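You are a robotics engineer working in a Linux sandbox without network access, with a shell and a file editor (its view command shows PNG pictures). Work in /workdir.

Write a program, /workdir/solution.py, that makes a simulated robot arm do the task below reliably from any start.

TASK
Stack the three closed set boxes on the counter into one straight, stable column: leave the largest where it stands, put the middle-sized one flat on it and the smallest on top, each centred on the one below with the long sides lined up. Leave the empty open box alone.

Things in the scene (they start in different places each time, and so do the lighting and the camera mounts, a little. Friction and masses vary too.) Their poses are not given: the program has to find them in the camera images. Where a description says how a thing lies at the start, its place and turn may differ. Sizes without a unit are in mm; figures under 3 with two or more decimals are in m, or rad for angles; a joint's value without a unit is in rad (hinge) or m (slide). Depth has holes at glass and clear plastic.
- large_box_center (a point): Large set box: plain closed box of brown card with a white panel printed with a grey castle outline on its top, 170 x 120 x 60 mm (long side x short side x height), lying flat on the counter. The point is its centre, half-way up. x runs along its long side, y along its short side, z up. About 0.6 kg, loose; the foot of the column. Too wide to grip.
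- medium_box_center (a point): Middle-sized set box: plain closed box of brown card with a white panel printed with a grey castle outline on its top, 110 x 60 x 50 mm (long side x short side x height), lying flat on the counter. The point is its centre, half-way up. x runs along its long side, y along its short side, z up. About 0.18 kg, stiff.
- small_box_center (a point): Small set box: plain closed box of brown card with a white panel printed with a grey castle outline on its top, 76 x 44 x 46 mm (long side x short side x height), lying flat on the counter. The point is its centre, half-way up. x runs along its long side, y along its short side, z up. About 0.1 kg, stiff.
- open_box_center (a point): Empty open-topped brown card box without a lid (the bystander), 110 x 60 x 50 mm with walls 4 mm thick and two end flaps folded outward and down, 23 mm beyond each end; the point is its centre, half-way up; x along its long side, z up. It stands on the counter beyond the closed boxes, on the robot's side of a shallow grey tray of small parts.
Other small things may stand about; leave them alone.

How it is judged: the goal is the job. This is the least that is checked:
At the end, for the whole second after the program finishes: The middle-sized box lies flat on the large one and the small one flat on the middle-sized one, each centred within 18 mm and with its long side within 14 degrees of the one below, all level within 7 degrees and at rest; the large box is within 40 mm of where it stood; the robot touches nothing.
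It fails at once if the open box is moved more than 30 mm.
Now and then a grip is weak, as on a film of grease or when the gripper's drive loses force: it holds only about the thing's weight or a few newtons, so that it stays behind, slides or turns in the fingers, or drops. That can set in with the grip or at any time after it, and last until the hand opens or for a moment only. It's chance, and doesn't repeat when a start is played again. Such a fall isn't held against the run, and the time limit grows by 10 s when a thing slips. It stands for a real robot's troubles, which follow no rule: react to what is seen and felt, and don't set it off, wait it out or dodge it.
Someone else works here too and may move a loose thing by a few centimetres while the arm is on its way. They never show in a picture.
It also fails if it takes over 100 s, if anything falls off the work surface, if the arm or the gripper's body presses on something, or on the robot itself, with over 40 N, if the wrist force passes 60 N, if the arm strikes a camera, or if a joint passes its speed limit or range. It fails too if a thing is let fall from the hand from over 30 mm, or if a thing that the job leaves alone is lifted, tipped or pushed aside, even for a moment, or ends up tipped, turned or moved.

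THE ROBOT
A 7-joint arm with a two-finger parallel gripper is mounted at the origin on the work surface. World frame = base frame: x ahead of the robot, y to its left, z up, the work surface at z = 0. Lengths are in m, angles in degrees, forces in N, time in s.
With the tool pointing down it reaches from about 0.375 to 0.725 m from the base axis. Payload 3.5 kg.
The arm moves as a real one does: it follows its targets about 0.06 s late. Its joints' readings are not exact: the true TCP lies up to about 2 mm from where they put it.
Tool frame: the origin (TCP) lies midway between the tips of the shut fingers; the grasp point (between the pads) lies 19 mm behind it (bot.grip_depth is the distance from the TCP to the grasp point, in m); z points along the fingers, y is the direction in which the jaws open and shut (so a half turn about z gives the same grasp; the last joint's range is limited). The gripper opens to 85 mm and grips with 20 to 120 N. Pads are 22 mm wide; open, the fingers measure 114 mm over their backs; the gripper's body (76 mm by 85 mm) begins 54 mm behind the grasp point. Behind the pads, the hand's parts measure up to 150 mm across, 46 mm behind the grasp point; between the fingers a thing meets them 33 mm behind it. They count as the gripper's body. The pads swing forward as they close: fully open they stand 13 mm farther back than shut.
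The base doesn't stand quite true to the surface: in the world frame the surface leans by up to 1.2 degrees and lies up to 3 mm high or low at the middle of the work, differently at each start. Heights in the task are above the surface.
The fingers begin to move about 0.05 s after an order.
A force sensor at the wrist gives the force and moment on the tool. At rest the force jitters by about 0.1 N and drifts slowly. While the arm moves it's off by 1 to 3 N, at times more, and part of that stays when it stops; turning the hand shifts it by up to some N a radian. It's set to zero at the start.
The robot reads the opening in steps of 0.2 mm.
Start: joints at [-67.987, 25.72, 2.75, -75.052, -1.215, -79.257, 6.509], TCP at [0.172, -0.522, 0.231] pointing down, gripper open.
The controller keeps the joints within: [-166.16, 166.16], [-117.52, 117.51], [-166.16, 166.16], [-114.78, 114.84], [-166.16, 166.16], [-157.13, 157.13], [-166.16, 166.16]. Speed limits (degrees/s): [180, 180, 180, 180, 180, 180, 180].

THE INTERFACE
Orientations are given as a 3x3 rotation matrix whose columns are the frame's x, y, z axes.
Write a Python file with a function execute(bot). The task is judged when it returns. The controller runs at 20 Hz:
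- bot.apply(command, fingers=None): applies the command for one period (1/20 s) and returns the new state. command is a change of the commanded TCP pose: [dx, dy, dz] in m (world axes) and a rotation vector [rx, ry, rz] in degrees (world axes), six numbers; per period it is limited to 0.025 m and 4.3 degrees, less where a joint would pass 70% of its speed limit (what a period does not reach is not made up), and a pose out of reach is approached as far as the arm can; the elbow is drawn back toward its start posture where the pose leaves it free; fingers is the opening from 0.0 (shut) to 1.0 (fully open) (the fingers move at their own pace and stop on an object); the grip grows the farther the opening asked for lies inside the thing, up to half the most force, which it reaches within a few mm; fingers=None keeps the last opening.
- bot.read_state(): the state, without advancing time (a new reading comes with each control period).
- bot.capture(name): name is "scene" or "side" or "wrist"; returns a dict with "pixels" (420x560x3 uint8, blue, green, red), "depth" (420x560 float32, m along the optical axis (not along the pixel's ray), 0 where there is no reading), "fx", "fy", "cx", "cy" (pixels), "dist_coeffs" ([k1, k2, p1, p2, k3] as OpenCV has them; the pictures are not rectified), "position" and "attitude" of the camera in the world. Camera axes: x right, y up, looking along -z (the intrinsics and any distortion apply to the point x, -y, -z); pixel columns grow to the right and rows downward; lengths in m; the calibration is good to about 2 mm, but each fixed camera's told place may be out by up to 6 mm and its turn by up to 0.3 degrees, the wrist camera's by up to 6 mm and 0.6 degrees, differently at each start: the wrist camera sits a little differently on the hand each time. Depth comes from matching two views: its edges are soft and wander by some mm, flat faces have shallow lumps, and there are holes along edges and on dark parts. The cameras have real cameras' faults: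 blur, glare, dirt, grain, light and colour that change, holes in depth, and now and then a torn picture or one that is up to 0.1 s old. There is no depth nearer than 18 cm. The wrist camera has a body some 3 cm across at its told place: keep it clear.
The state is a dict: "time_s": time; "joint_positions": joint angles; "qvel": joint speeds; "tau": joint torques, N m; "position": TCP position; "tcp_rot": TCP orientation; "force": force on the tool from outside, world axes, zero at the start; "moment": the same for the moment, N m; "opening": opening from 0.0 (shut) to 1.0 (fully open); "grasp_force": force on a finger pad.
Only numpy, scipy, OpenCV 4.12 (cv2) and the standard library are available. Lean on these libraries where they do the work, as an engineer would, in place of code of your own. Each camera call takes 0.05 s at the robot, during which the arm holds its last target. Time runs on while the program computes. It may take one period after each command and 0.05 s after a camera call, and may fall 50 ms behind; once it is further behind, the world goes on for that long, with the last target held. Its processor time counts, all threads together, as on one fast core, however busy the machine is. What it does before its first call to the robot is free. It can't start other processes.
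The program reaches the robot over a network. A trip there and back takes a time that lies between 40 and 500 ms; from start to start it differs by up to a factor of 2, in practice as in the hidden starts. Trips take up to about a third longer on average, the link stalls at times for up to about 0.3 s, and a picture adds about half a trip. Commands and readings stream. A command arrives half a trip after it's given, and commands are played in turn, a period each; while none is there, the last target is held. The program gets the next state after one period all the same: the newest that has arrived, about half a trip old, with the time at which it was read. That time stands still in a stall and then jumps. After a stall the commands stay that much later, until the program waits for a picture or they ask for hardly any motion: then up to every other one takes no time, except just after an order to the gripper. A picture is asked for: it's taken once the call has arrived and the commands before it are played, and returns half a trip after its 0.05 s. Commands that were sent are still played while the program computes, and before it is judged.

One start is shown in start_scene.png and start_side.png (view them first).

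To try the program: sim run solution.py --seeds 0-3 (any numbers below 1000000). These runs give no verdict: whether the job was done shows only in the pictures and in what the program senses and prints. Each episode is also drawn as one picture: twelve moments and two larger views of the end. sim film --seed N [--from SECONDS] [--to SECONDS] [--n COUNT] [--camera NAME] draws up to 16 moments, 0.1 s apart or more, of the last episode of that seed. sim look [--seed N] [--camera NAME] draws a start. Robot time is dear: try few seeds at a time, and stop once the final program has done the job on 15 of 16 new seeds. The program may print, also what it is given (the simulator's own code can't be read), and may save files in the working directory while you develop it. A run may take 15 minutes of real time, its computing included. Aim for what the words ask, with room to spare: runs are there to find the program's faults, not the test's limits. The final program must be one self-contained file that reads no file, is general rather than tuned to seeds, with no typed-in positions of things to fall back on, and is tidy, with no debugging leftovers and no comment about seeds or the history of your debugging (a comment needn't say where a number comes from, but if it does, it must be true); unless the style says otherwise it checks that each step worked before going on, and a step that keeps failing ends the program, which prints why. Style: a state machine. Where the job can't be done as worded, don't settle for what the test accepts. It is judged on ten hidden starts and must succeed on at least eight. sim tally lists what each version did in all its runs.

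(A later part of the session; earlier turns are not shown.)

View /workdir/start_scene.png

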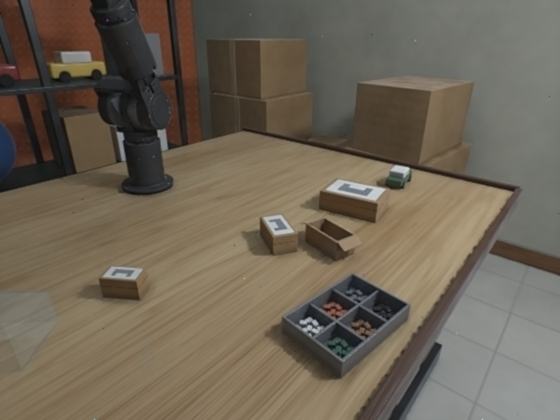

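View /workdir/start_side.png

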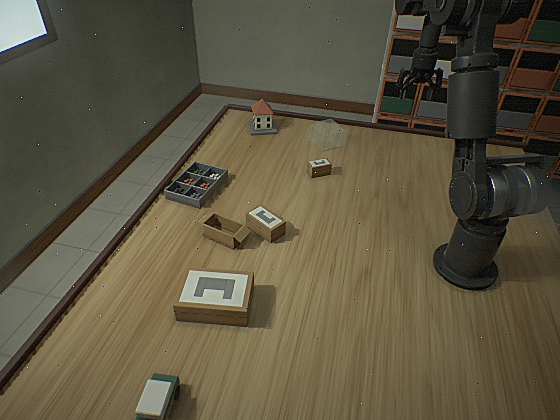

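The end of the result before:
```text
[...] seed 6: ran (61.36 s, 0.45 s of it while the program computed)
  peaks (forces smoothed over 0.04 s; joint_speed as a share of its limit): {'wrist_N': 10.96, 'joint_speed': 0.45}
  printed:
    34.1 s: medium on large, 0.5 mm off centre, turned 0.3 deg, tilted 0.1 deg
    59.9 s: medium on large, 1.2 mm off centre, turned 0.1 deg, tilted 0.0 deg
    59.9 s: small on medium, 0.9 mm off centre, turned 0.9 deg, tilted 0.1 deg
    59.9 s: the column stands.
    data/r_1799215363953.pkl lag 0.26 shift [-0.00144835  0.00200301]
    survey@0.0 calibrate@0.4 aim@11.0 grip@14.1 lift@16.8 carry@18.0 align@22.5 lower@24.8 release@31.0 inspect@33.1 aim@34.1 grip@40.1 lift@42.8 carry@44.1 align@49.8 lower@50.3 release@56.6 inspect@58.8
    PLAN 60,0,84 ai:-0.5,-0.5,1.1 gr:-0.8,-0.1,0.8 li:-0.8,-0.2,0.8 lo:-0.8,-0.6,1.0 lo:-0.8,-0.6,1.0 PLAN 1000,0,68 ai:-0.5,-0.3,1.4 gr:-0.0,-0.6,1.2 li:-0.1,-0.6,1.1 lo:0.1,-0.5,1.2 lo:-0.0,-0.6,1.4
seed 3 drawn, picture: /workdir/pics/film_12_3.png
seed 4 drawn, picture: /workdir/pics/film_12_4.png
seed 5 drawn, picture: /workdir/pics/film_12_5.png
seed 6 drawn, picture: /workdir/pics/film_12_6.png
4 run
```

View /workdir/pics/film_12_5.png

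```bash
cd /workdir; cat > t5.py <<'E'
import pickle,sys,numpy as np
L=pickle.load(open(sys.argv[1],'rb')); a,b=float(sys.argv[2]),float(sys.argv[3])
for t,c,f,s in L['log']:
    if a<=s['time_s']<=b: print(t,round(s['time_s'],2),(c[:3]*1e3).round(1),f,(s['position']*1e3).round(1),s['force'].round(1),round(s['opening']*85,1),round(s['grasp_force'],1))
E
python t5.py data/r_1799215387814.pkl 17.3 22; python t5.py data/r_1799215387814.pkl 33.5 43
```

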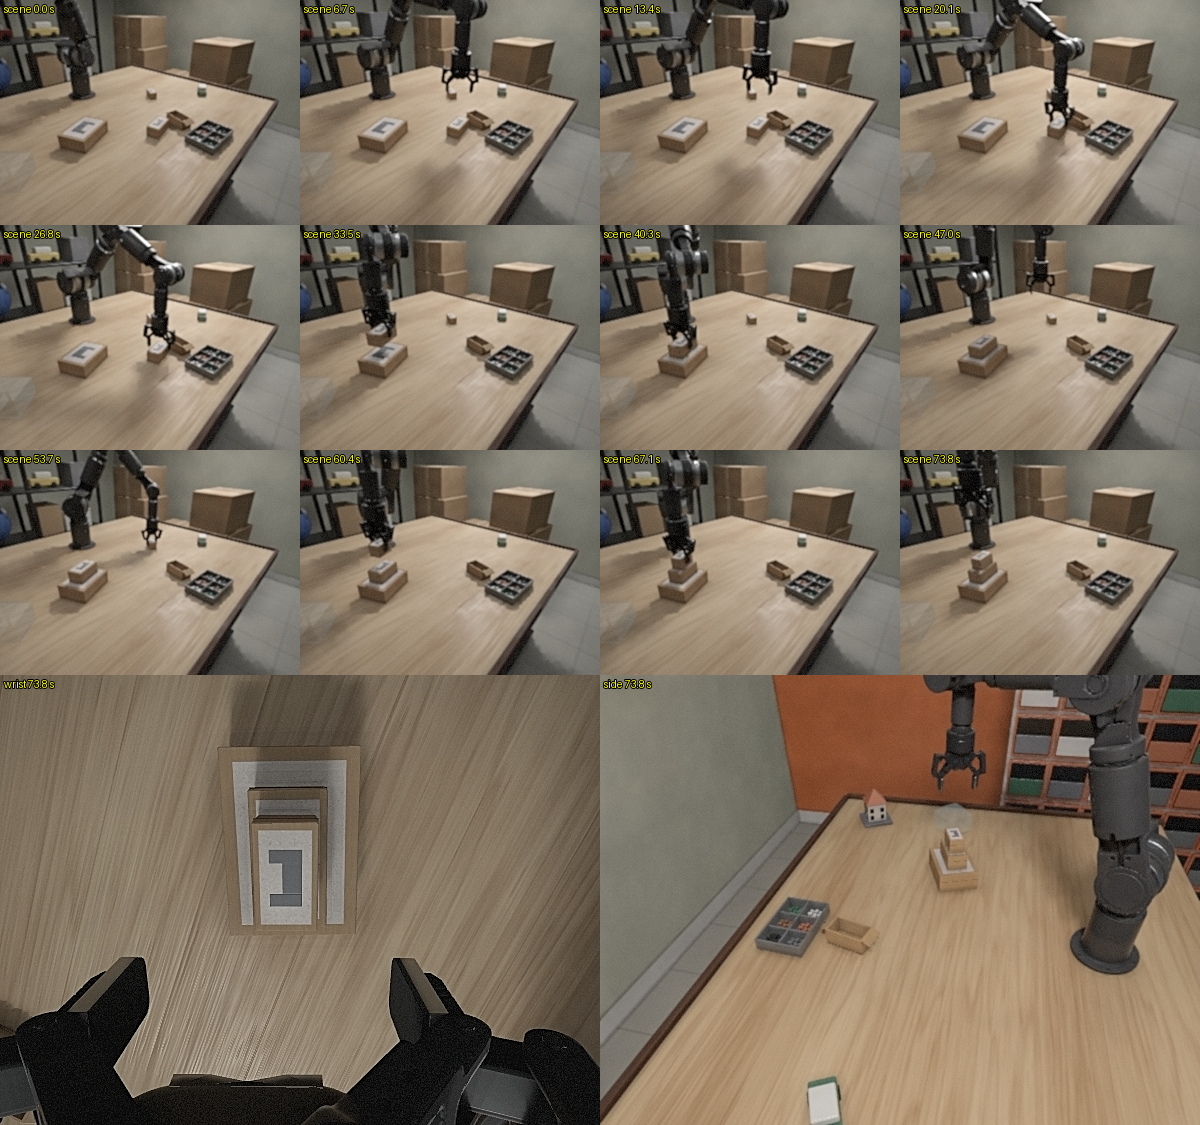

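```text
grip 17.34 [0. 0. 0.] None [621.8 -14.1  15.8] [ 0.4 -0.   0.4] 84.0 0.0
grip 17.39 [0. 0. 0.] None [621.8 -14.1  15.7] [0.3 0.1 0.6] 83.5 0.0
grip 17.44 [0. 0. 0.] None [621.8 -14.1  15.7] [ 0.3 -0.   0.4] 77.5 0.0
grip 17.48 [0. 0. 0.] None [621.8 -14.1  15.7] [ 0.4 -0.1  0.2] 72.8 0.0
grip 17.52 [0. 0. 0.] None [621.8 -14.1  15.6] [ 0.3 -0.2  0.3] 66.1 0.0
grip 17.58 [0. 0. 0.] None [621.8 -14.1  16.1] [0.2 0.4 4.2] 58.7 66.5
grip 17.62 [0. 0. 0.] None [622.1 -14.1  16. ] [ 0.5 -0.1  3.3] 58.7 64.8
grip 17.69 [0. 0. 0.] None [622.1 -14.1  15.9] [0.5 0.4 5.5] 58.7 65.3
grip 17.74 [0. 0. 0.] None [622.1 -14.1  15.9] [0.6 0.5 6.8] 58.7 65.2
lift 18.02 [0.  0.  0.1] None [622.1 -14.1  15.6] [1.  0.2 0.1] 59.4 19.7
lift 18.1 [0.  0.  0.6] None [622.1 -14.1  15.6] [0.7 0.2 0.4] 59.4 18.6
lift 18.15 [0.  0.  1.3] None [622.1 -14.1  15.6] [ 0.4 -0.1  0.6] 59.4 18.6
lift 18.2 [0.  0.  1.9] None [622.1 -14.1  15.6] [ 0.1 -0.1  1.2] 59.4 18.5
lift 18.24 [0.  0.  2.4] None [622.1 -14.1  15.6] [0.1 0.1 0.3] 59.4 18.4
lift 18.3 [0.  0.  2.5] None [621.6 -14.   16. ] [ 0.2  0.1 -2.3] 59.4 18.0
lift 18.35 [0.  0.  2.4] None [620.9 -14.   17.3] [ 0.6  0.6 -1.7] 59.4 17.3
lift 18.38 [0.  0.  1.9] None [620.5 -14.   18.5] [ 0.6  0.1 -1.7] 59.4 16.7
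lift 18.45 [0.  0.  1.3] None [620.2 -14.1  21.6] [ 0.6 -0.4 -1.7] 59.4 15.0
lift 18.5 [0.  0.  0.6] None [620.2 -14.2  24.4] [ 0.9 -0.7 -1.5] 59.4 13.7
lift 18.55 [0.  0.  0.1] None [620.3 -14.2  27.1] [ 0.9  0.  -1.6] 59.4 12.4
lift 18.6 [0. 0. 0.] None [620.3 -14.3  29.1] [ 0.8  0.1 -1.5] 59.4 17.4
lift 18.63 [0. 0. 0.] None [620.4 -14.2  30. ] [-0.  -0.  -1.7] 59.1 18.2
lift 18.7 [0. 0. 0.] None [620.7 -14.2  30.8] [ 0.5  0.2 -1.7] 59.1 18.5
lift 18.75 [0. 0. 0.] None [620.8 -14.2  30.8] [ 0.3 -0.1 -2. ] 59.1 18.6
lift 18.78 [0. 0. 0.] None [620.8 -14.2  30.8] [ 0.4 -0.1 -1.9] 59.1 18.6
lift 18.84 [0. 0. 0.] None [620.9 -14.2  30.9] [ 0.3 -0.1 -1.9] 59.1 18.6
lift 18.89 [0. 0. 0.] None [621.  -14.2  30.9] [ 0.2  0.1 -1.9] 59.1 18.6
lift 18.95 [0. 0. 0.] None [621.  -14.2  30.9] [ 0.2  0.1 -1.8] 59.1 18.6
lift 18.98 [0. 0. 0.] None [621.  -14.2  30.9] [ 0.3 -0.1 -1.8] 59.1 18.6
lift 19.05 [0. 0. 0.] None [621.2 -14.2  31. ] [ 0.2 -0.  -2. ] 59.1 18.6
put_back 19.35 [0. 0. 0.] None [621.8 -14.1  31.2] [ 0.4  0.1 -1.7] 59.1 18.6
put_back 19.41 [0. 0. 0.] None [621.8 -14.1  31.2] [ 0.2 -0.1 -1.7] 59.1 18.6
put_back 19.48 [0. 0. 0.] None [621.9 -14.1  31.2] [ 0.4 -0.1 -1.7] 59.1 18.6
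put_back 19.52 [0. 0. 0.] None [621.9 -14.1  31.2] [ 0.2 -0.2 -1.9] 59.1 18.6
put_back 19.57 [ 0.   0.  -0.3] None [621.9 -14.1  31.2] [ 0.2  0.  -1.6] 59.1 18.6
put_back 19.62 [ 0.   0.  -0.3] None [621.9 -14.1  31.2] [ 0.1  0.2 -1.4] 59.1 18.6
put_back 19.68 [ 0.   0.  -0.3] None [622.  -14.1  31.2] [ 0.3  0.1 -1.7] 59.1 18.5
put_back 19.73 [ 0.   0.  -0.3] None [622.1 -14.1  31.2] [ 0.1  0.1 -1.4] 59.1 18.6
put_back 19.77 [ 0.   0.  -0.3] None [622.3 -14.1  31.2] [ 0.3  0.2 -1.9] 59.1 18.6
put_back 19.82 [ 0.   0.  -0.3] None [622.5 -14.1  31.2] [ 0.5 -0.1 -1.7] 59.1 18.6
put_back 19.88 [ 0.   0.  -0.3] None [622.7 -14.1  31.2] [ 0.2  0.2 -1.7] 59.1 18.6
put_back 19.93 [ 0.   0.  -0.3] None [622.9 -14.1  31.2] [ 0.3 -0.1 -1.5] 59.1 18.6
put_back 19.97 [ 0.   0.  -0.3] None [623.  -14.1  31.2] [ 0.  -0.1 -1.1] 59.1 18.6
put_back 20.01 [ 0.   0.  -0.3] None [623.1 -14.1  31.2] [-0.3 -0.3 -0.8] 59.1 18.6
put_back 20.07 [ 0.   0.  -0.3] None [623.3 -14.1  31.2] [-0.6 -0.2 -0. ] 59.1 18.7
put_back 20.12 [ 0.   0.  -0.3] None [623.5 -14.1  31.2] [-0.6 -0.   0.8] 59.1 18.8
put_back 20.17 [ 0.   0.  -0.3] None [623.5 -14.1  31.2] [-0.8 -0.   2.2] 59.1 18.9
put_back 20.22 [0. 0. 0.] None [623.5 -14.2  30.9] [-0.3 -0.1  2.3] 59.1 19.1
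put_back 20.27 [0. 0. 0.] None [623.5 -14.2  30.3] [0.6 0.  2.2] 59.1 19.6
put_back 20.32 [0. 0. 0.] None [623.5 -14.2  29.8] [ 0.6 -0.2  2.3] 59.1 20.0
put_back 20.37 [0. 0. 0.] None [623.5 -14.2  29.2] [ 0.5 -0.2  2.3] 59.1 20.4
put_back 20.43 [0. 0. 0.] None [623.5 -14.1  28.8] [ 0.4 -0.3  2.4] 59.1 20.8
put_back 20.48 [0. 0. 0.] None [623.5 -14.1  28.5] [ 0.5 -0.1  2.5] 59.1 21.0
put_back 20.52 [0. 0. 0.] None [623.5 -14.1  28.3] [ 0.7 -0.2  2.5] 59.1 21.2
put_back 20.57 [0. 0. 0.] None [623.5 -14.1  28.2] [ 0.8 -0.2  2.4] 59.1 21.3
put_back 20.62 [0. 0. 0.] None [623.5 -14.1  28.1] [ 0.6 -0.3  2.4] 59.1 21.4
put_back 20.68 [0. 0. 0.] None [623.5 -14.1  28. ] [ 1.2 -0.5  2.2] 59.1 21.4
put_back 20.73 [0. 0. 0.] 1.0 [623.4 -14.1  27.9] [ 2.3 -0.5  2. ] 59.4 19.2
put_back 20.77 [0. 0. 0.] None [623.2 -14.1  27.9] [ 2.1 -0.4  2. ] 59.4 18.7
put_back 20.82 [0. 0. 0.] None [623.  -14.1  27.9] [ 1.9 -0.3  1.9] 59.4 18.6
put_back 20.86 [0. 0. 0.] None [622.9 -14.   27.9] [ 2.  -0.2  2.1] 59.4 18.6
put_back 20.93 [0. 0. 0.] None [622.  -14.   27.5] [ 0.4 -0.4  0.1] 65.2 0.0
put_back 20.96 [0. 0. 0.] None [621.7 -14.   27.3] [ 0.4 -0.3  0.4] 69.8 0.0
put_back 21.02 [0. 0. 0.] None [621.6 -14.   27.2] [ 0.4 -0.2  0.3] 78.6 0.0
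put_back 21.07 [0. 0. 0.] None [621.6 -14.   27.2] [ 0.6 -0.3  0.2] 84.4 0.0
put_back 21.12 [0.  0.  0.1] None [621.6 -14.   27.2] [ 0.6 -0.3  0.2] 84.9 0.0
put_back 21.18 [0.  0.  0.7] None [621.6 -14.1  27.2] [ 0.6 -0.2  0.4] 85.1 0.0
put_back 21.22 [0.  0.  1.6] None [621.6 -14.1  27.2] [ 0.7 -0.4  0.2] 85.1 0.0
put_back 21.26 [0.  0.  2.9] None [621.6 -14.1  27.2] [ 0.6 -0.1  0.2] 85.1 0.0
put_back 21.3 [0.  0.  4.4] None [621.6 -14.1  27.2] [ 0.7 -0.2  0.2] 85.1 0.0
put_back 21.36 [0.  0.  5.9] None [621.4 -14.1  27.2] [1.  0.2 0.4] 85.1 0.0
put_back 21.41 [0.  0.  7.3] None [620.5 -14.1  27.3] [ 1.   0.1 -0.1] 85.1 0.0
put_back 21.46 [0.  0.  8.7] None [619.5 -14.1  28.9] [ 0.7 -0.2 -1.2] 85.1 0.0
put_back 21.52 [0.  0.  9.8] None [619.5 -14.2  34.8] [ 0.5 -0.4 -1.2] 85.1 0.0
put_back 21.57 [ 0.   0.  10.7] None [620.1 -14.3  41.4] [-0.   0.8  0.2] 85.1 0.0
put_back 21.62 [ 0.   0.  11.4] None [620.7 -14.4  49.4] [ 0.1  0.4 -0.4] 85.1 0.0
put_back 21.67 [ 0.   0.  11.7] None [621.1 -14.4  57. ] [ 0.2 -0.  -0.3] 85.1 0.0
put_back 21.73 [ 0.   0.  11.7] None [621.2 -14.5  68.6] [ 0.7 -0.5 -0.3] 85.1 0.0
put_back 21.77 [ 0.   0.  11.4] None [621.3 -14.5  79.4] [ 0.9 -0.3  1. ] 85.1 0.0
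put_back 21.83 [ 0.   0.  10.7] None [621.4 -14.5  92.8] [2.  0.5 0.2] 85.1 0.0
put_back 21.88 [0.  0.  9.8] None [621.5 -14.4 102.6] [1.1 0.4 0. ] 85.1 0.0
put_back 21.93 [0.  0.  8.7] None [621.6 -14.3 114.4] [ 1.  -0.5  0.8] 85.1 0.0
put_back 21.98 [0.  0.  7.3] None [621.7 -14.2 125.7] [ 0.3 -0.5  0.2] 85.1 0.0
carry 33.52 [0. 0. 0.] None [ 435.4 -262.2  126.5] [ 0.9  1.6 -2.1] 58.7 64.6
carry 33.58 [0. 0. 0.] None [ 435.1 -262.8  126.5] [-0.2 -0.8 -2. ] 58.7 64.7
carry 33.62 [0. 0. 0.] None [ 434.9 -263.1  126.5] [ 0.  -0.4 -2.3] 58.7 64.7
carry 33.68 [0. 0. 0.] None [ 435.  -263.   126.5] [-0.  -0.5 -2.2] 58.7 64.7
carry 33.73 [0. 0. 0.] None [ 435.  -263.   126.5] [ 0.  -0.2 -1.8] 58.7 64.7
lower 33.94 [-0.1  0.   0. ] None [ 434.4 -263.7  126.4] [ 0.3 -0.2 -1.9] 58.7 64.7
lower 34.09 [-0.4  0.2  0. ] None [ 434.3 -264.   126.4] [ 0.3  0.  -1.9] 58.7 64.7
lower 34.14 [-0.8  0.4  0. ] None [ 434.2 -264.1  126.4] [ 0.3 -0.1 -2. ] 58.7 64.7
lower 34.19 [-1.   0.5  0. ] None [ 434.2 -264.2  126.4] [ 0.5 -0.1 -1.8] 58.7 64.7
lower 34.23 [-1.   0.5  0. ] None [ 434.  -264.1  126.4] [ 0.3 -0.  -1.8] 58.7 64.7
lower 34.3 [-0.8  0.4  0. ] None [ 433.2 -263.7  126.4] [ 0.5 -0.1 -1.9] 58.7 64.7
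lower 34.34 [-0.4  0.2  0. ] None [ 432.6 -263.4  126.4] [ 0.3  0.  -1.9] 58.7 64.7
lower 34.39 [-0.1  0.   0. ] None [ 431.6 -263.   126.4] [ 0.1 -0.2 -2.2] 58.7 64.7
lower 34.43 [0. 0. 0.] None [ 430.7 -262.7  126.5] [-0.2 -0.  -2.5] 58.7 64.7
lower 34.49 [0. 0. 0.] None [ 429.8 -262.5  126.6] [ 0.2 -0.  -2. ] 58.7 64.7
lower 34.54 [0. 0. 0.] None [ 429.3 -262.2  126.6] [ 0.1  0.  -2.1] 58.7 64.7
lower 34.59 [0. 0. 0.] None [ 429.3 -262.1  126.6] [ 0.3 -0.2 -2.2] 58.7 64.7
lower 34.64 [0. 0. 0.] None [ 429.4 -262.   126.6] [ 0.3 -0.1 -2.1] 58.7 64.7
lower 34.69 [0. 0. 0.] None [ 429.5 -261.9  126.6] [ 0.4 -0.2 -2.2] 58.7 64.7
lower 34.74 [0. 0. 0.] None [ 429.5 -261.9  126.6] [ 0.2 -0.2 -2.1] 58.7 64.7
lower 34.77 [0. 0. 0.] None [ 429.6 -261.8  126.6] [ 0.2 -0.1 -2.1] 58.7 64.7
lower 34.84 [0. 0. 0.] None [ 429.6 -261.8  126.6] [ 0.3 -0.2 -2.3] 58.7 64.7
lower 34.89 [0. 0. 0.] None [ 429.6 -261.7  126.6] [ 0.1 -0.2 -1.9] 58.7 64.7
lower 35.17 [ 0.   0.  -0.1] None [ 429.7 -261.7  126.6] [ 0.2 -0.  -2.1] 58.7 64.7
lower 35.25 [ 0.   0.  -0.7] None [ 429.7 -261.7  126.6] [ 0.3 -0.1 -2.1] 58.7 64.7
lower 35.3 [ 0.   0.  -1.5] None [ 429.7 -261.7  126.6] [ 0.2 -0.2 -2.2] 58.7 64.7
lower 35.35 [ 0.   0.  -2.4] None [ 429.8 -261.7  126.5] [ 0.3 -0.  -2. ] 58.7 64.7
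lower 35.4 [ 0.   0.  -3.2] None [ 429.8 -261.7  126.4] [ 0.1  0.  -1.9] 58.7 64.7
lower 35.44 [ 0.   0.  -3.7] None [ 429.9 -261.8  126.1] [ 0.3  0.  -1.9] 58.7 64.7
lower 35.49 [ 0.   0.  -3.9] None [ 430.1 -261.9  125.3] [ 0.4 -0.3 -1.4] 58.7 64.7
lower 35.53 [ 0.   0.  -3.7] None [ 430.3 -261.9  123.6] [ 0.4  0.1 -1.4] 58.7 64.7
lower 35.58 [ 0.   0.  -3.2] None [ 430.2 -261.8  121. ] [-0.7 -0.4 -1.2] 58.7 64.7
lower 35.64 [ 0.   0.  -2.4] None [ 430.1 -261.6  115.8] [-0.2 -0.3 -1.9] 58.7 64.7
lower 35.69 [ 0.   0.  -1.5] None [ 430.  -261.5  111.6] [-0.3  0.  -1.6] 58.7 64.7
lower 35.73 [ 0.   0.  -0.7] None [ 429.9 -261.4  108.3] [-0.3  0.4 -1.6] 58.7 64.7
lower 35.78 [ 0.   0.  -0.1] None [ 429.8 -261.3  104.8] [-0.2 -0.1 -2.3] 58.7 64.7
lower 35.85 [0. 0. 0.] None [ 429.7 -261.3  101.5] [ 0.6 -0.3 -2.4] 58.7 64.7
lower 35.88 [0. 0. 0.] None [ 429.7 -261.3  100.5] [-0.1 -0.1 -2.5] 58.7 64.7
lower 35.94 [0. 0. 0.] None [ 429.7 -261.3   99.6] [ 0.1 -0.1 -2.1] 58.7 64.7
lower 35.99 [0. 0. 0.] None [ 429.8 -261.4   99.4] [ 0.2 -0.1 -2.2] 58.7 64.7
lower 36.05 [0. 0. 0.] None [ 429.8 -261.4   99.4] [ 0.1 -0.1 -2.1] 58.7 64.7
lower 36.09 [0. 0. 0.] None [ 429.8 -261.4   99.5] [ 0.2 -0.1 -2. ] 58.7 64.7
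lower 36.12 [0. 0. 0.] None [ 429.8 -261.4   99.5] [ 0.2  0.  -2.1] 58.7 64.7
lower 36.19 [0. 0. 0.] None [ 429.8 -261.4   99.5] [ 0.3 -0.1 -2.2] 58.7 64.7
lower 36.24 [0. 0. 0.] None [ 429.8 -261.4   99.5] [ 0.1 -0.1 -2. ] 58.7 64.7
lower 36.3 [0. 0. 0.] None [ 429.8 -261.4   99.5] [ 0.2 -0.  -2.1] 58.7 64.7
lower 36.61 [-0.  -0.  -0.2] None [ 429.9 -261.3   99.4] [ 0.2 -0.1 -1.9] 58.7 64.7
lower 36.64 [-0.  -0.  -1.2] None [ 429.8 -261.3   99.4] [ 0.1  0.  -2.1] 58.7 64.7
lower 36.71 [-0.  -0.  -2.4] None [ 429.8 -261.3   99.3] [ 0.2 -0.2 -2.1] 58.7 64.7
lower 36.76 [-0.  -0.  -3.1] None [ 429.8 -261.3   99.2] [-0.   0.  -1.5] 58.7 64.7
lower 36.81 [-0.  -0.  -3.1] None [ 430.  -261.3   98.4] [ 0.1 -0.5 -2.3] 58.7 64.7
lower 36.84 [-0.  -0.  -2.4] None [ 430.  -261.3   97.9] [-0.2 -0.  -1.5] 58.7 64.7
lower 36.91 [-0.  -0.  -1.2] None [ 430.2 -261.4   95.4] [ 0.1 -0.4 -1.5] 58.7 64.7
lower 36.96 [-0.  -0.  -0.2] None [ 430.  -261.3   92.2] [ 0.1 -0.1 -2.1] 58.7 64.7
lower 37.01 [0. 0. 0.] None [ 429.8 -261.2   89.1] [ 0.2 -0.  -2.1] 58.7 64.7
lower 37.06 [0. 0. 0.] None [ 429.7 -261.1   86.7] [ 0.1  0.1 -2.8] 58.7 64.7
lower 37.08 [0. 0. 0.] None [ 429.6 -261.1   85.9] [ 0.2 -0.1 -2.6] 58.7 64.7
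lower 37.16 [0. 0. 0.] None [ 429.6 -261.2   85.2] [ 0.1 -0.  -2.2] 58.7 64.7
lower 37.18 [0. 0. 0.] None [ 429.7 -261.3   85.2] [ 0.1 -0.2 -2. ] 58.7 64.7
lower 37.19 [0. 0. 0.] None [ 429.7 -261.3   85.2] [ 0.1 -0.1 -1.9] 58.7 64.7
lower 37.19 [0. 0. 0.] None [ 429.7 -261.3   85.2] [ 0.1 -0.1 -1.9] 58.7 64.7
lower 37.19 [0. 0. 0.] None [ 429.7 -261.3   85.2] [ 0.1 -0.1 -1.9] 58.7 64.7
lower 37.19 [0. 0. 0.] None [ 429.7 -261.3   85.2] [ 0.1 -0.1 -1.9] 58.7 64.7
lower 37.46 [0. 0. 0.] None [ 429.7 -261.3   85.2] [-0.1 -0.1 -2. ] 58.7 64.7
lower 37.5 [0. 0. 0.] None [ 429.7 -261.3   85.2] [ 0.2 -0.  -2. ] 58.7 64.7
lower 37.56 [0. 0. 0.] None [ 429.7 -261.3   85.2] [ 0.1 -0.2 -2. ] 58.7 64.7
lower 37.61 [0. 0. 0.] None [ 429.7 -261.3   85.2] [ 0.  -0.1 -2. ] 58.7 64.7
lower 37.66 [0. 0. 0.] None [ 429.7 -261.4   85.2] [ 0.2 -0.  -2. ] 58.7 64.7
lower 37.69 [0. 0. 0.] None [ 429.7 -261.4   85.2] [ 0.  -0.2 -2. ] 58.7 64.7
lower 37.74 [0. 0. 0.] None [ 429.7 -261.4   85.2] [ 0.1 -0.2 -2. ] 58.7 64.7
lower 37.8 [ 0.   0.  -0.3] None [ 429.7 -261.3   85.2] [ 0.2 -0.2 -2. ] 58.7 64.7
lower 37.86 [ 0.   0.  -0.3] None [ 429.6 -261.4   85.2] [ 0.2 -0.1 -2.1] 58.7 64.7
lower 37.9 [ 0.   0.  -0.3] None [ 429.6 -261.4   85.2] [ 0.2 -0.1 -2.1] 58.7 64.7
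lower 37.94 [ 0.   0.  -0.3] None [ 429.6 -261.4   85.2] [ 0.  -0.1 -2.3] 58.7 64.7
lower 37.99 [ 0.   0.  -0.3] None [ 429.7 -261.5   85.2] [ 0.2  0.  -1.9] 58.7 64.7
lower 38.06 [ 0.   0.  -0.3] None [ 430.  -261.6   85.2] [ 0.1  0.3 -2.1] 58.7 64.7
lower 38.09 [ 0.   0.  -0.3] None [ 430.1 -261.6   85.2] [ 0.3 -0.  -2. ] 58.7 64.7
lower 38.16 [ 0.   0.  -0.3] None [ 430.1 -261.5   84.7] [-0.1  0.1 -2. ] 58.7 64.7
lower 38.19 [ 0.   0.  -0.3] None [ 430.  -261.5   84.5] [ 0.  -0.1 -2.1] 58.7 64.7
lower 38.24 [ 0.   0.  -0.3] None [ 430.  -261.4   84.1] [-0.1 -0.2 -1.8] 58.7 64.7
lower 38.31 [ 0.   0.  -0.3] None [ 429.9 -261.4   83.7] [ 0.1 -0.2 -2.2] 58.7 64.7
lower 38.35 [ 0.   0.  -0.3] None [ 429.9 -261.4   83.4] [ 0.3 -0.2 -2.1] 58.7 64.7
lower 38.41 [ 0.   0.  -0.3] None [ 429.9 -261.4   83. ] [ 0.3 -0.1 -2.2] 58.7 64.7
lower 38.45 [ 0.   0.  -0.3] None [ 429.9 -261.4   82.8] [ 0.2 -0.3 -2. ] 58.7 64.7
lower 38.51 [ 0.   0.  -0.3] None [ 429.8 -261.3   82.4] [ 0.1 -0.3 -2.1] 58.7 64.7
lower 38.56 [ 0.   0.  -0.3] None [ 429.8 -261.3   82.2] [ 0.  -0.5 -2.1] 58.7 64.7
lower 38.61 [ 0.   0.  -0.3] None [ 429.8 -261.4   81.9] [ 0.3 -0.5 -2.2] 58.7 64.7
lower 38.65 [ 0.   0.  -0.3] None [ 429.8 -261.4   81.7] [ 0.2 -0.4 -2.1] 58.7 64.7
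lower 38.71 [ 0.   0.  -0.3] None [ 429.7 -261.4   81.3] [ 0.  -0.2 -2.2] 58.7 64.7
lower 38.76 [ 0.   0.  -0.3] None [ 429.7 -261.4   81.1] [-0.1 -0.3 -2. ] 58.7 64.7
lower 38.81 [ 0.   0.  -0.3] None [ 429.7 -261.4   80.8] [-0.  -0.2 -2.2] 58.7 64.7
lower 38.84 [ 0.   0.  -0.3] None [ 429.7 -261.4   80.6] [-0.  -0.4 -2.2] 58.7 64.7
lower 38.88 [ 0.   0.  -0.3] None [ 429.7 -261.4   80.4] [ 0.  -0.3 -2.2] 58.7 64.7
lower 38.96 [ 0.   0.  -0.3] None [ 429.7 -261.4   80. ] [ 0.1 -0.1 -2.1] 58.7 64.7
lower 39.0 [ 0.   0.  -0.3] None [ 429.7 -261.4   79.8] [ 0.1 -0.2 -2.1] 58.7 64.7
lower 39.05 [ 0.   0.  -0.3] None [ 429.8 -261.4   79.5] [ 0.1 -0.1 -2.1] 58.7 64.7
lower 39.1 [ 0.   0.  -0.3] None [ 429.7 -261.4   79.2] [ 0.2 -0.4 -2. ] 58.7 64.7
lower 39.14 [ 0.   0.  -0.3] None [ 429.8 -261.4   79. ] [ 0.  -0.3 -1.9] 58.7 64.7
lower 39.21 [ 0.   0.  -0.3] None [ 429.8 -261.3   78.7] [ 0.  -0.2 -1.8] 58.7 64.7
lower 39.25 [ 0.   0.  -0.3] None [ 429.8 -261.3   78.4] [ 0.1 -0.3 -1.7] 58.7 64.7
lower 39.31 [ 0.   0.  -0.3] None [ 429.8 -261.3   78.1] [ 0.2 -0.2 -2. ] 58.7 64.7
lower 39.36 [ 0.   0.  -0.3] None [ 429.8 -261.3   77.9] [ 0.1 -0.  -2. ] 58.7 64.7
lower 39.4 [ 0.   0.  -0.3] None [ 429.8 -261.4   77.6] [ 0.  -0.2 -1.8] 58.7 64.7
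lower 39.46 [ 0.   0.  -0.3] None [ 429.7 -261.4   77.3] [ 0.  -0.3 -1.9] 58.7 64.7
lower 39.51 [ 0.   0.  -0.3] None [ 429.8 -261.4   77.1] [ 0.2 -0.2 -1.9] 58.7 64.7
lower 39.56 [ 0.   0.  -0.3] None [ 429.8 -261.4   76.8] [ 0.1 -0.1 -1.7] 58.7 64.7
lower 39.61 [ 0.   0.  -0.3] None [ 429.8 -261.4   76.5] [ 0.2  0.  -1.9] 58.7 64.7
lower 39.64 [ 0.   0.  -0.3] None [ 429.8 -261.4   76.3] [ 0.1 -0.1 -1.9] 58.7 64.7
lower 39.7 [ 0.   0.  -0.3] None [ 429.8 -261.4   76. ] [ 0.  -0.1 -1.9] 58.7 64.7
lower 39.76 [ 0.   0.  -0.3] None [ 429.7 -261.4   75.7] [ 0.  -0.1 -2. ] 58.7 64.7
lower 39.81 [ 0.   0.  -0.1] None [ 429.7 -261.4   75.4] [-0.1 -0.  -2. ] 58.7 64.7
lower 39.84 [ 0.   0.  -0.1] None [ 429.7 -261.4   75.3] [-0.   0.1 -2. ] 58.7 64.7
lower 39.91 [ 0.   0.  -0.1] None [ 429.7 -261.4   74.9] [-0.  -0.2 -1.8] 58.7 64.7
lower 39.95 [ 0.   0.  -0.1] None [ 429.7 -261.4   74.7] [-0.  -0.1 -1.8] 58.7 64.7
lower 40.02 [ 0.   0.  -0.1] None [ 429.7 -261.4   74.5] [-0.1 -0.1 -1.9] 58.7 64.7
lower 40.05 [ 0.   0.  -0.1] None [ 429.7 -261.4   74.4] [ 0.  -0.2 -1.8] 58.7 64.7
lower 40.11 [ 0.   0.  -0.1] None [ 429.8 -261.4   74.2] [ 0.3 -0.3 -2. ] 58.7 64.7
lower 40.16 [ 0.   0.  -0.1] None [ 429.8 -261.4   74.1] [ 0.2 -0.1 -2. ] 58.7 64.7
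lower 40.21 [ 0.   0.  -0.1] None [ 429.8 -261.4   74. ] [ 0.1 -0.3 -2.1] 58.7 64.7
lower 40.26 [ 0.   0.  -0.1] None [ 429.8 -261.3   73.8] [ 0.2 -0.2 -1.9] 58.7 64.7
lower 40.28 [ 0.   0.  -0.1] None [ 429.8 -261.4   73.8] [ 0.1 -0.3 -1.9] 58.7 64.7
lower 40.37 [ 0.   0.  -0.1] None [ 429.8 -261.3   73.5] [-0.1 -0.1 -1.7] 58.7 64.7
lower 40.41 [ 0.   0.  -0.1] None [ 429.8 -261.3   73.4] [-0.  -0.3 -1.8] 58.7 64.7
lower 40.46 [ 0.   0.  -0.1] None [ 429.8 -261.3   73.3] [-0.1 -0.2 -1.8] 58.7 64.7
lower 40.52 [ 0.   0.  -0.1] None [ 429.7 -261.4   73.1] [-0.1 -0.2 -1.7] 58.7 64.7
lower 40.56 [ 0.   0.  -0.1] None [ 429.7 -261.4   73. ] [ 0.1 -0.1 -1.7] 58.7 64.7
lower 40.61 [ 0.   0.  -0.1] None [ 429.7 -261.4   72.9] [ 0.2 -0.2 -1.8] 58.7 64.7
lower 40.65 [ 0.   0.  -0.1] None [ 429.7 -261.4   72.8] [ 0.2 -0.1 -1.8] 58.7 64.7
lower 40.7 [ 0.   0.  -0.1] None [ 429.7 -261.4   72.7] [ 0.2  0.1 -1.7] 58.7 64.7
lower 40.73 [ 0.   0.  -0.1] None [ 429.7 -261.4   72.6] [ 0.2 -0.  -1.8] 58.7 64.7
lower 40.81 [ 0.   0.  -0.1] None [ 429.7 -261.4   72.4] [ 0.1 -0.3 -1.7] 58.7 64.7
lower 40.86 [ 0.   0.  -0.1] None [ 429.7 -261.4   72.2] [ 0.1 -0.3 -1.7] 58.7 64.7
lower 40.91 [ 0.   0.  -0.1] None [ 429.7 -261.4   72.1] [-0.1 -0.1 -1.6] 58.7 64.7
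lower 40.96 [ 0.   0.  -0.1] None [ 429.8 -261.4   72. ] [ 0.1 -0.3 -1.7] 58.7 64.7
lower 41.01 [ 0.   0.  -0.1] None [ 429.8 -261.3   71.8] [ 0.2 -0.4 -1.7] 58.7 64.7
lower 41.05 [ 0.   0.  -0.1] None [ 429.8 -261.3   71.7] [ 0.  -0.3 -1.7] 58.7 64.7
lower 41.11 [ 0.   0.  -0.1] None [ 429.8 -261.3   71.6] [-0.1 -0.1 -0.2] 58.7 64.9
lower 41.15 [ 0.   0.  -0.1] None [ 429.8 -261.3   71.6] [0.2 0.1 0.9] 58.7 65.0
lower 41.21 [ 0.   0.  -0.1] None [ 429.8 -261.3   71.6] [0.4 0.4 2.3] 58.7 65.1
lower 41.25 [0. 0. 0.] None [ 429.8 -261.3   71.6] [0.7 0.5 3.5] 58.7 65.3
lower 41.29 [0. 0. 0.] None [ 429.8 -261.3   71.5] [0.8 0.5 4.8] 58.7 65.4
lower 41.35 [0. 0. 0.] None [ 429.8 -261.3   71.5] [0.7 0.7 6.9] 58.7 65.6
lower 41.41 [0. 0. 0.] None [ 429.8 -261.3   71.5] [1.  0.6 7.6] 58.7 65.7
lower 41.45 [0. 0. 0.] None [ 429.8 -261.3   71.5] [1.  0.8 7.5] 58.7 65.7
lower 41.51 [0. 0. 0.] None [ 429.8 -261.3   71.5] [1.1 0.7 7.4] 58.7 65.7
lower 41.56 [0. 0. 0.] None [ 429.8 -261.3   71.5] [1.  0.7 7.4] 58.7 65.7
lower 41.6 [0. 0. 0.] None [ 429.8 -261.3   71.5] [1.  0.7 7.2] 58.7 65.7
lower 41.66 [0. 0. 0.] None [ 429.8 -261.3   71.5] [0.9 0.7 7.2] 58.7 65.7
lower 41.71 [0. 0. 0.] None [ 429.8 -261.3   71.5] [1.1 0.8 7.2] 58.7 65.7
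release 41.76 [0. 0. 0.] 1.0 [ 429.8 -261.3   71.5] [1.1 0.8 7.3] 58.7 65.7
release 41.81 [0. 0. 0.] None [ 429.8 -261.3   71.5] [1.1 0.8 7.1] 58.7 65.7
release 41.86 [0. 0. 0.] None [ 429.8 -261.3   71.5] [1.  0.6 7.1] 58.7 65.7
release 41.91 [0. 0. 0.] None [ 429.8 -261.3   71.5] [0.9 0.8 7.1] 58.7 65.7
release 41.96 [0. 0. 0.] None [ 429.7 -261.3   71. ] [ 0.2 -0.4  0.1] 64.5 0.0
release 42.01 [0. 0. 0.] None [ 429.6 -261.3   70.8] [ 0.1 -0.2  0.5] 71.4 0.0
release 42.06 [0. 0. 0.] None [ 429.6 -261.3   70.7] [ 0.1 -0.   0.4] 78.2 0.0
release 42.11 [0. 0. 0.] None [ 429.6 -261.3   70.7] [ 0.1 -0.1  0.6] 84.2 0.0
release 42.16 [0.  0.  0.1] None [ 429.6 -261.3   70.6] [ 0.2 -0.3  0.5] 84.9 0.0
release 42.2 [0.  0.  0.6] None [ 429.6 -261.3   70.6] [-0.1 -0.2  0.3] 85.1 0.0
release 42.26 [0.  0.  1.6] None [ 429.6 -261.3   70.6] [ 0.1 -0.2  0.5] 85.1 0.0
release 42.31 [0.  0.  2.8] None [ 429.7 -261.3   70.6] [-0.  -0.2  0.4] 85.1 0.0
release 42.35 [0.  0.  4.2] None [ 429.7 -261.3   70.6] [ 0.1 -0.2  0.5] 85.1 0.0
release 42.42 [0.  0.  5.7] None [ 429.6 -261.2   70.6] [ 0.3 -0.3  0.3] 85.1 0.0
release 42.46 [0.  0.  7.2] None [ 428.9 -260.8   71.1] [-0.3 -0.2 -1.2] 85.1 0.0
release 42.51 [0.  0.  8.6] None [ 427.8 -260.3   73.5] [-0.6 -0.2 -0.9] 85.1 0.0
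release 42.56 [0.  0.  9.8] None [ 427.6 -260.1   78.2] [-0.9  0.9 -0.3] 85.1 0.0
release 42.6 [ 0.   0.  10.8] None [ 428.  -260.3   83.3] [-0.2  0.6 -0.8] 85.1 0.0
release 42.66 [ 0.   0.  11.6] None [ 428.7 -260.5   92.2] [-0.1  0.2 -0.5] 85.1 0.0
release 42.71 [ 0.  0. 12.] None [ 429.2 -260.6  100.9] [ 0.3  0.3 -0.8] 85.1 0.0
release 42.76 [ 0.   0.  12.2] None [ 429.4 -260.8  110.9] [ 0.5 -0.  -0.1] 85.1 0.0
release 42.8 [ 0.  0. 12.] None [ 429.5 -260.9  119.9] [-0.7 -0.6 -0.2] 85.1 0.0
release 42.86 [ 0.   0.  11.6] None [ 429.5 -261.   133.4] [-0.4 -0.1 -1. ] 85.1 0.0
release 42.91 [ 0.   0.  10.8] None [ 429.5 -261.2  145.5] [1.  0.8 0.6] 85.1 0.0
release 42.96 [0.  0.  9.8] None [ 429.5 -261.3  157.7] [-0.3  0.3  0.2] 85.1 0.0
```

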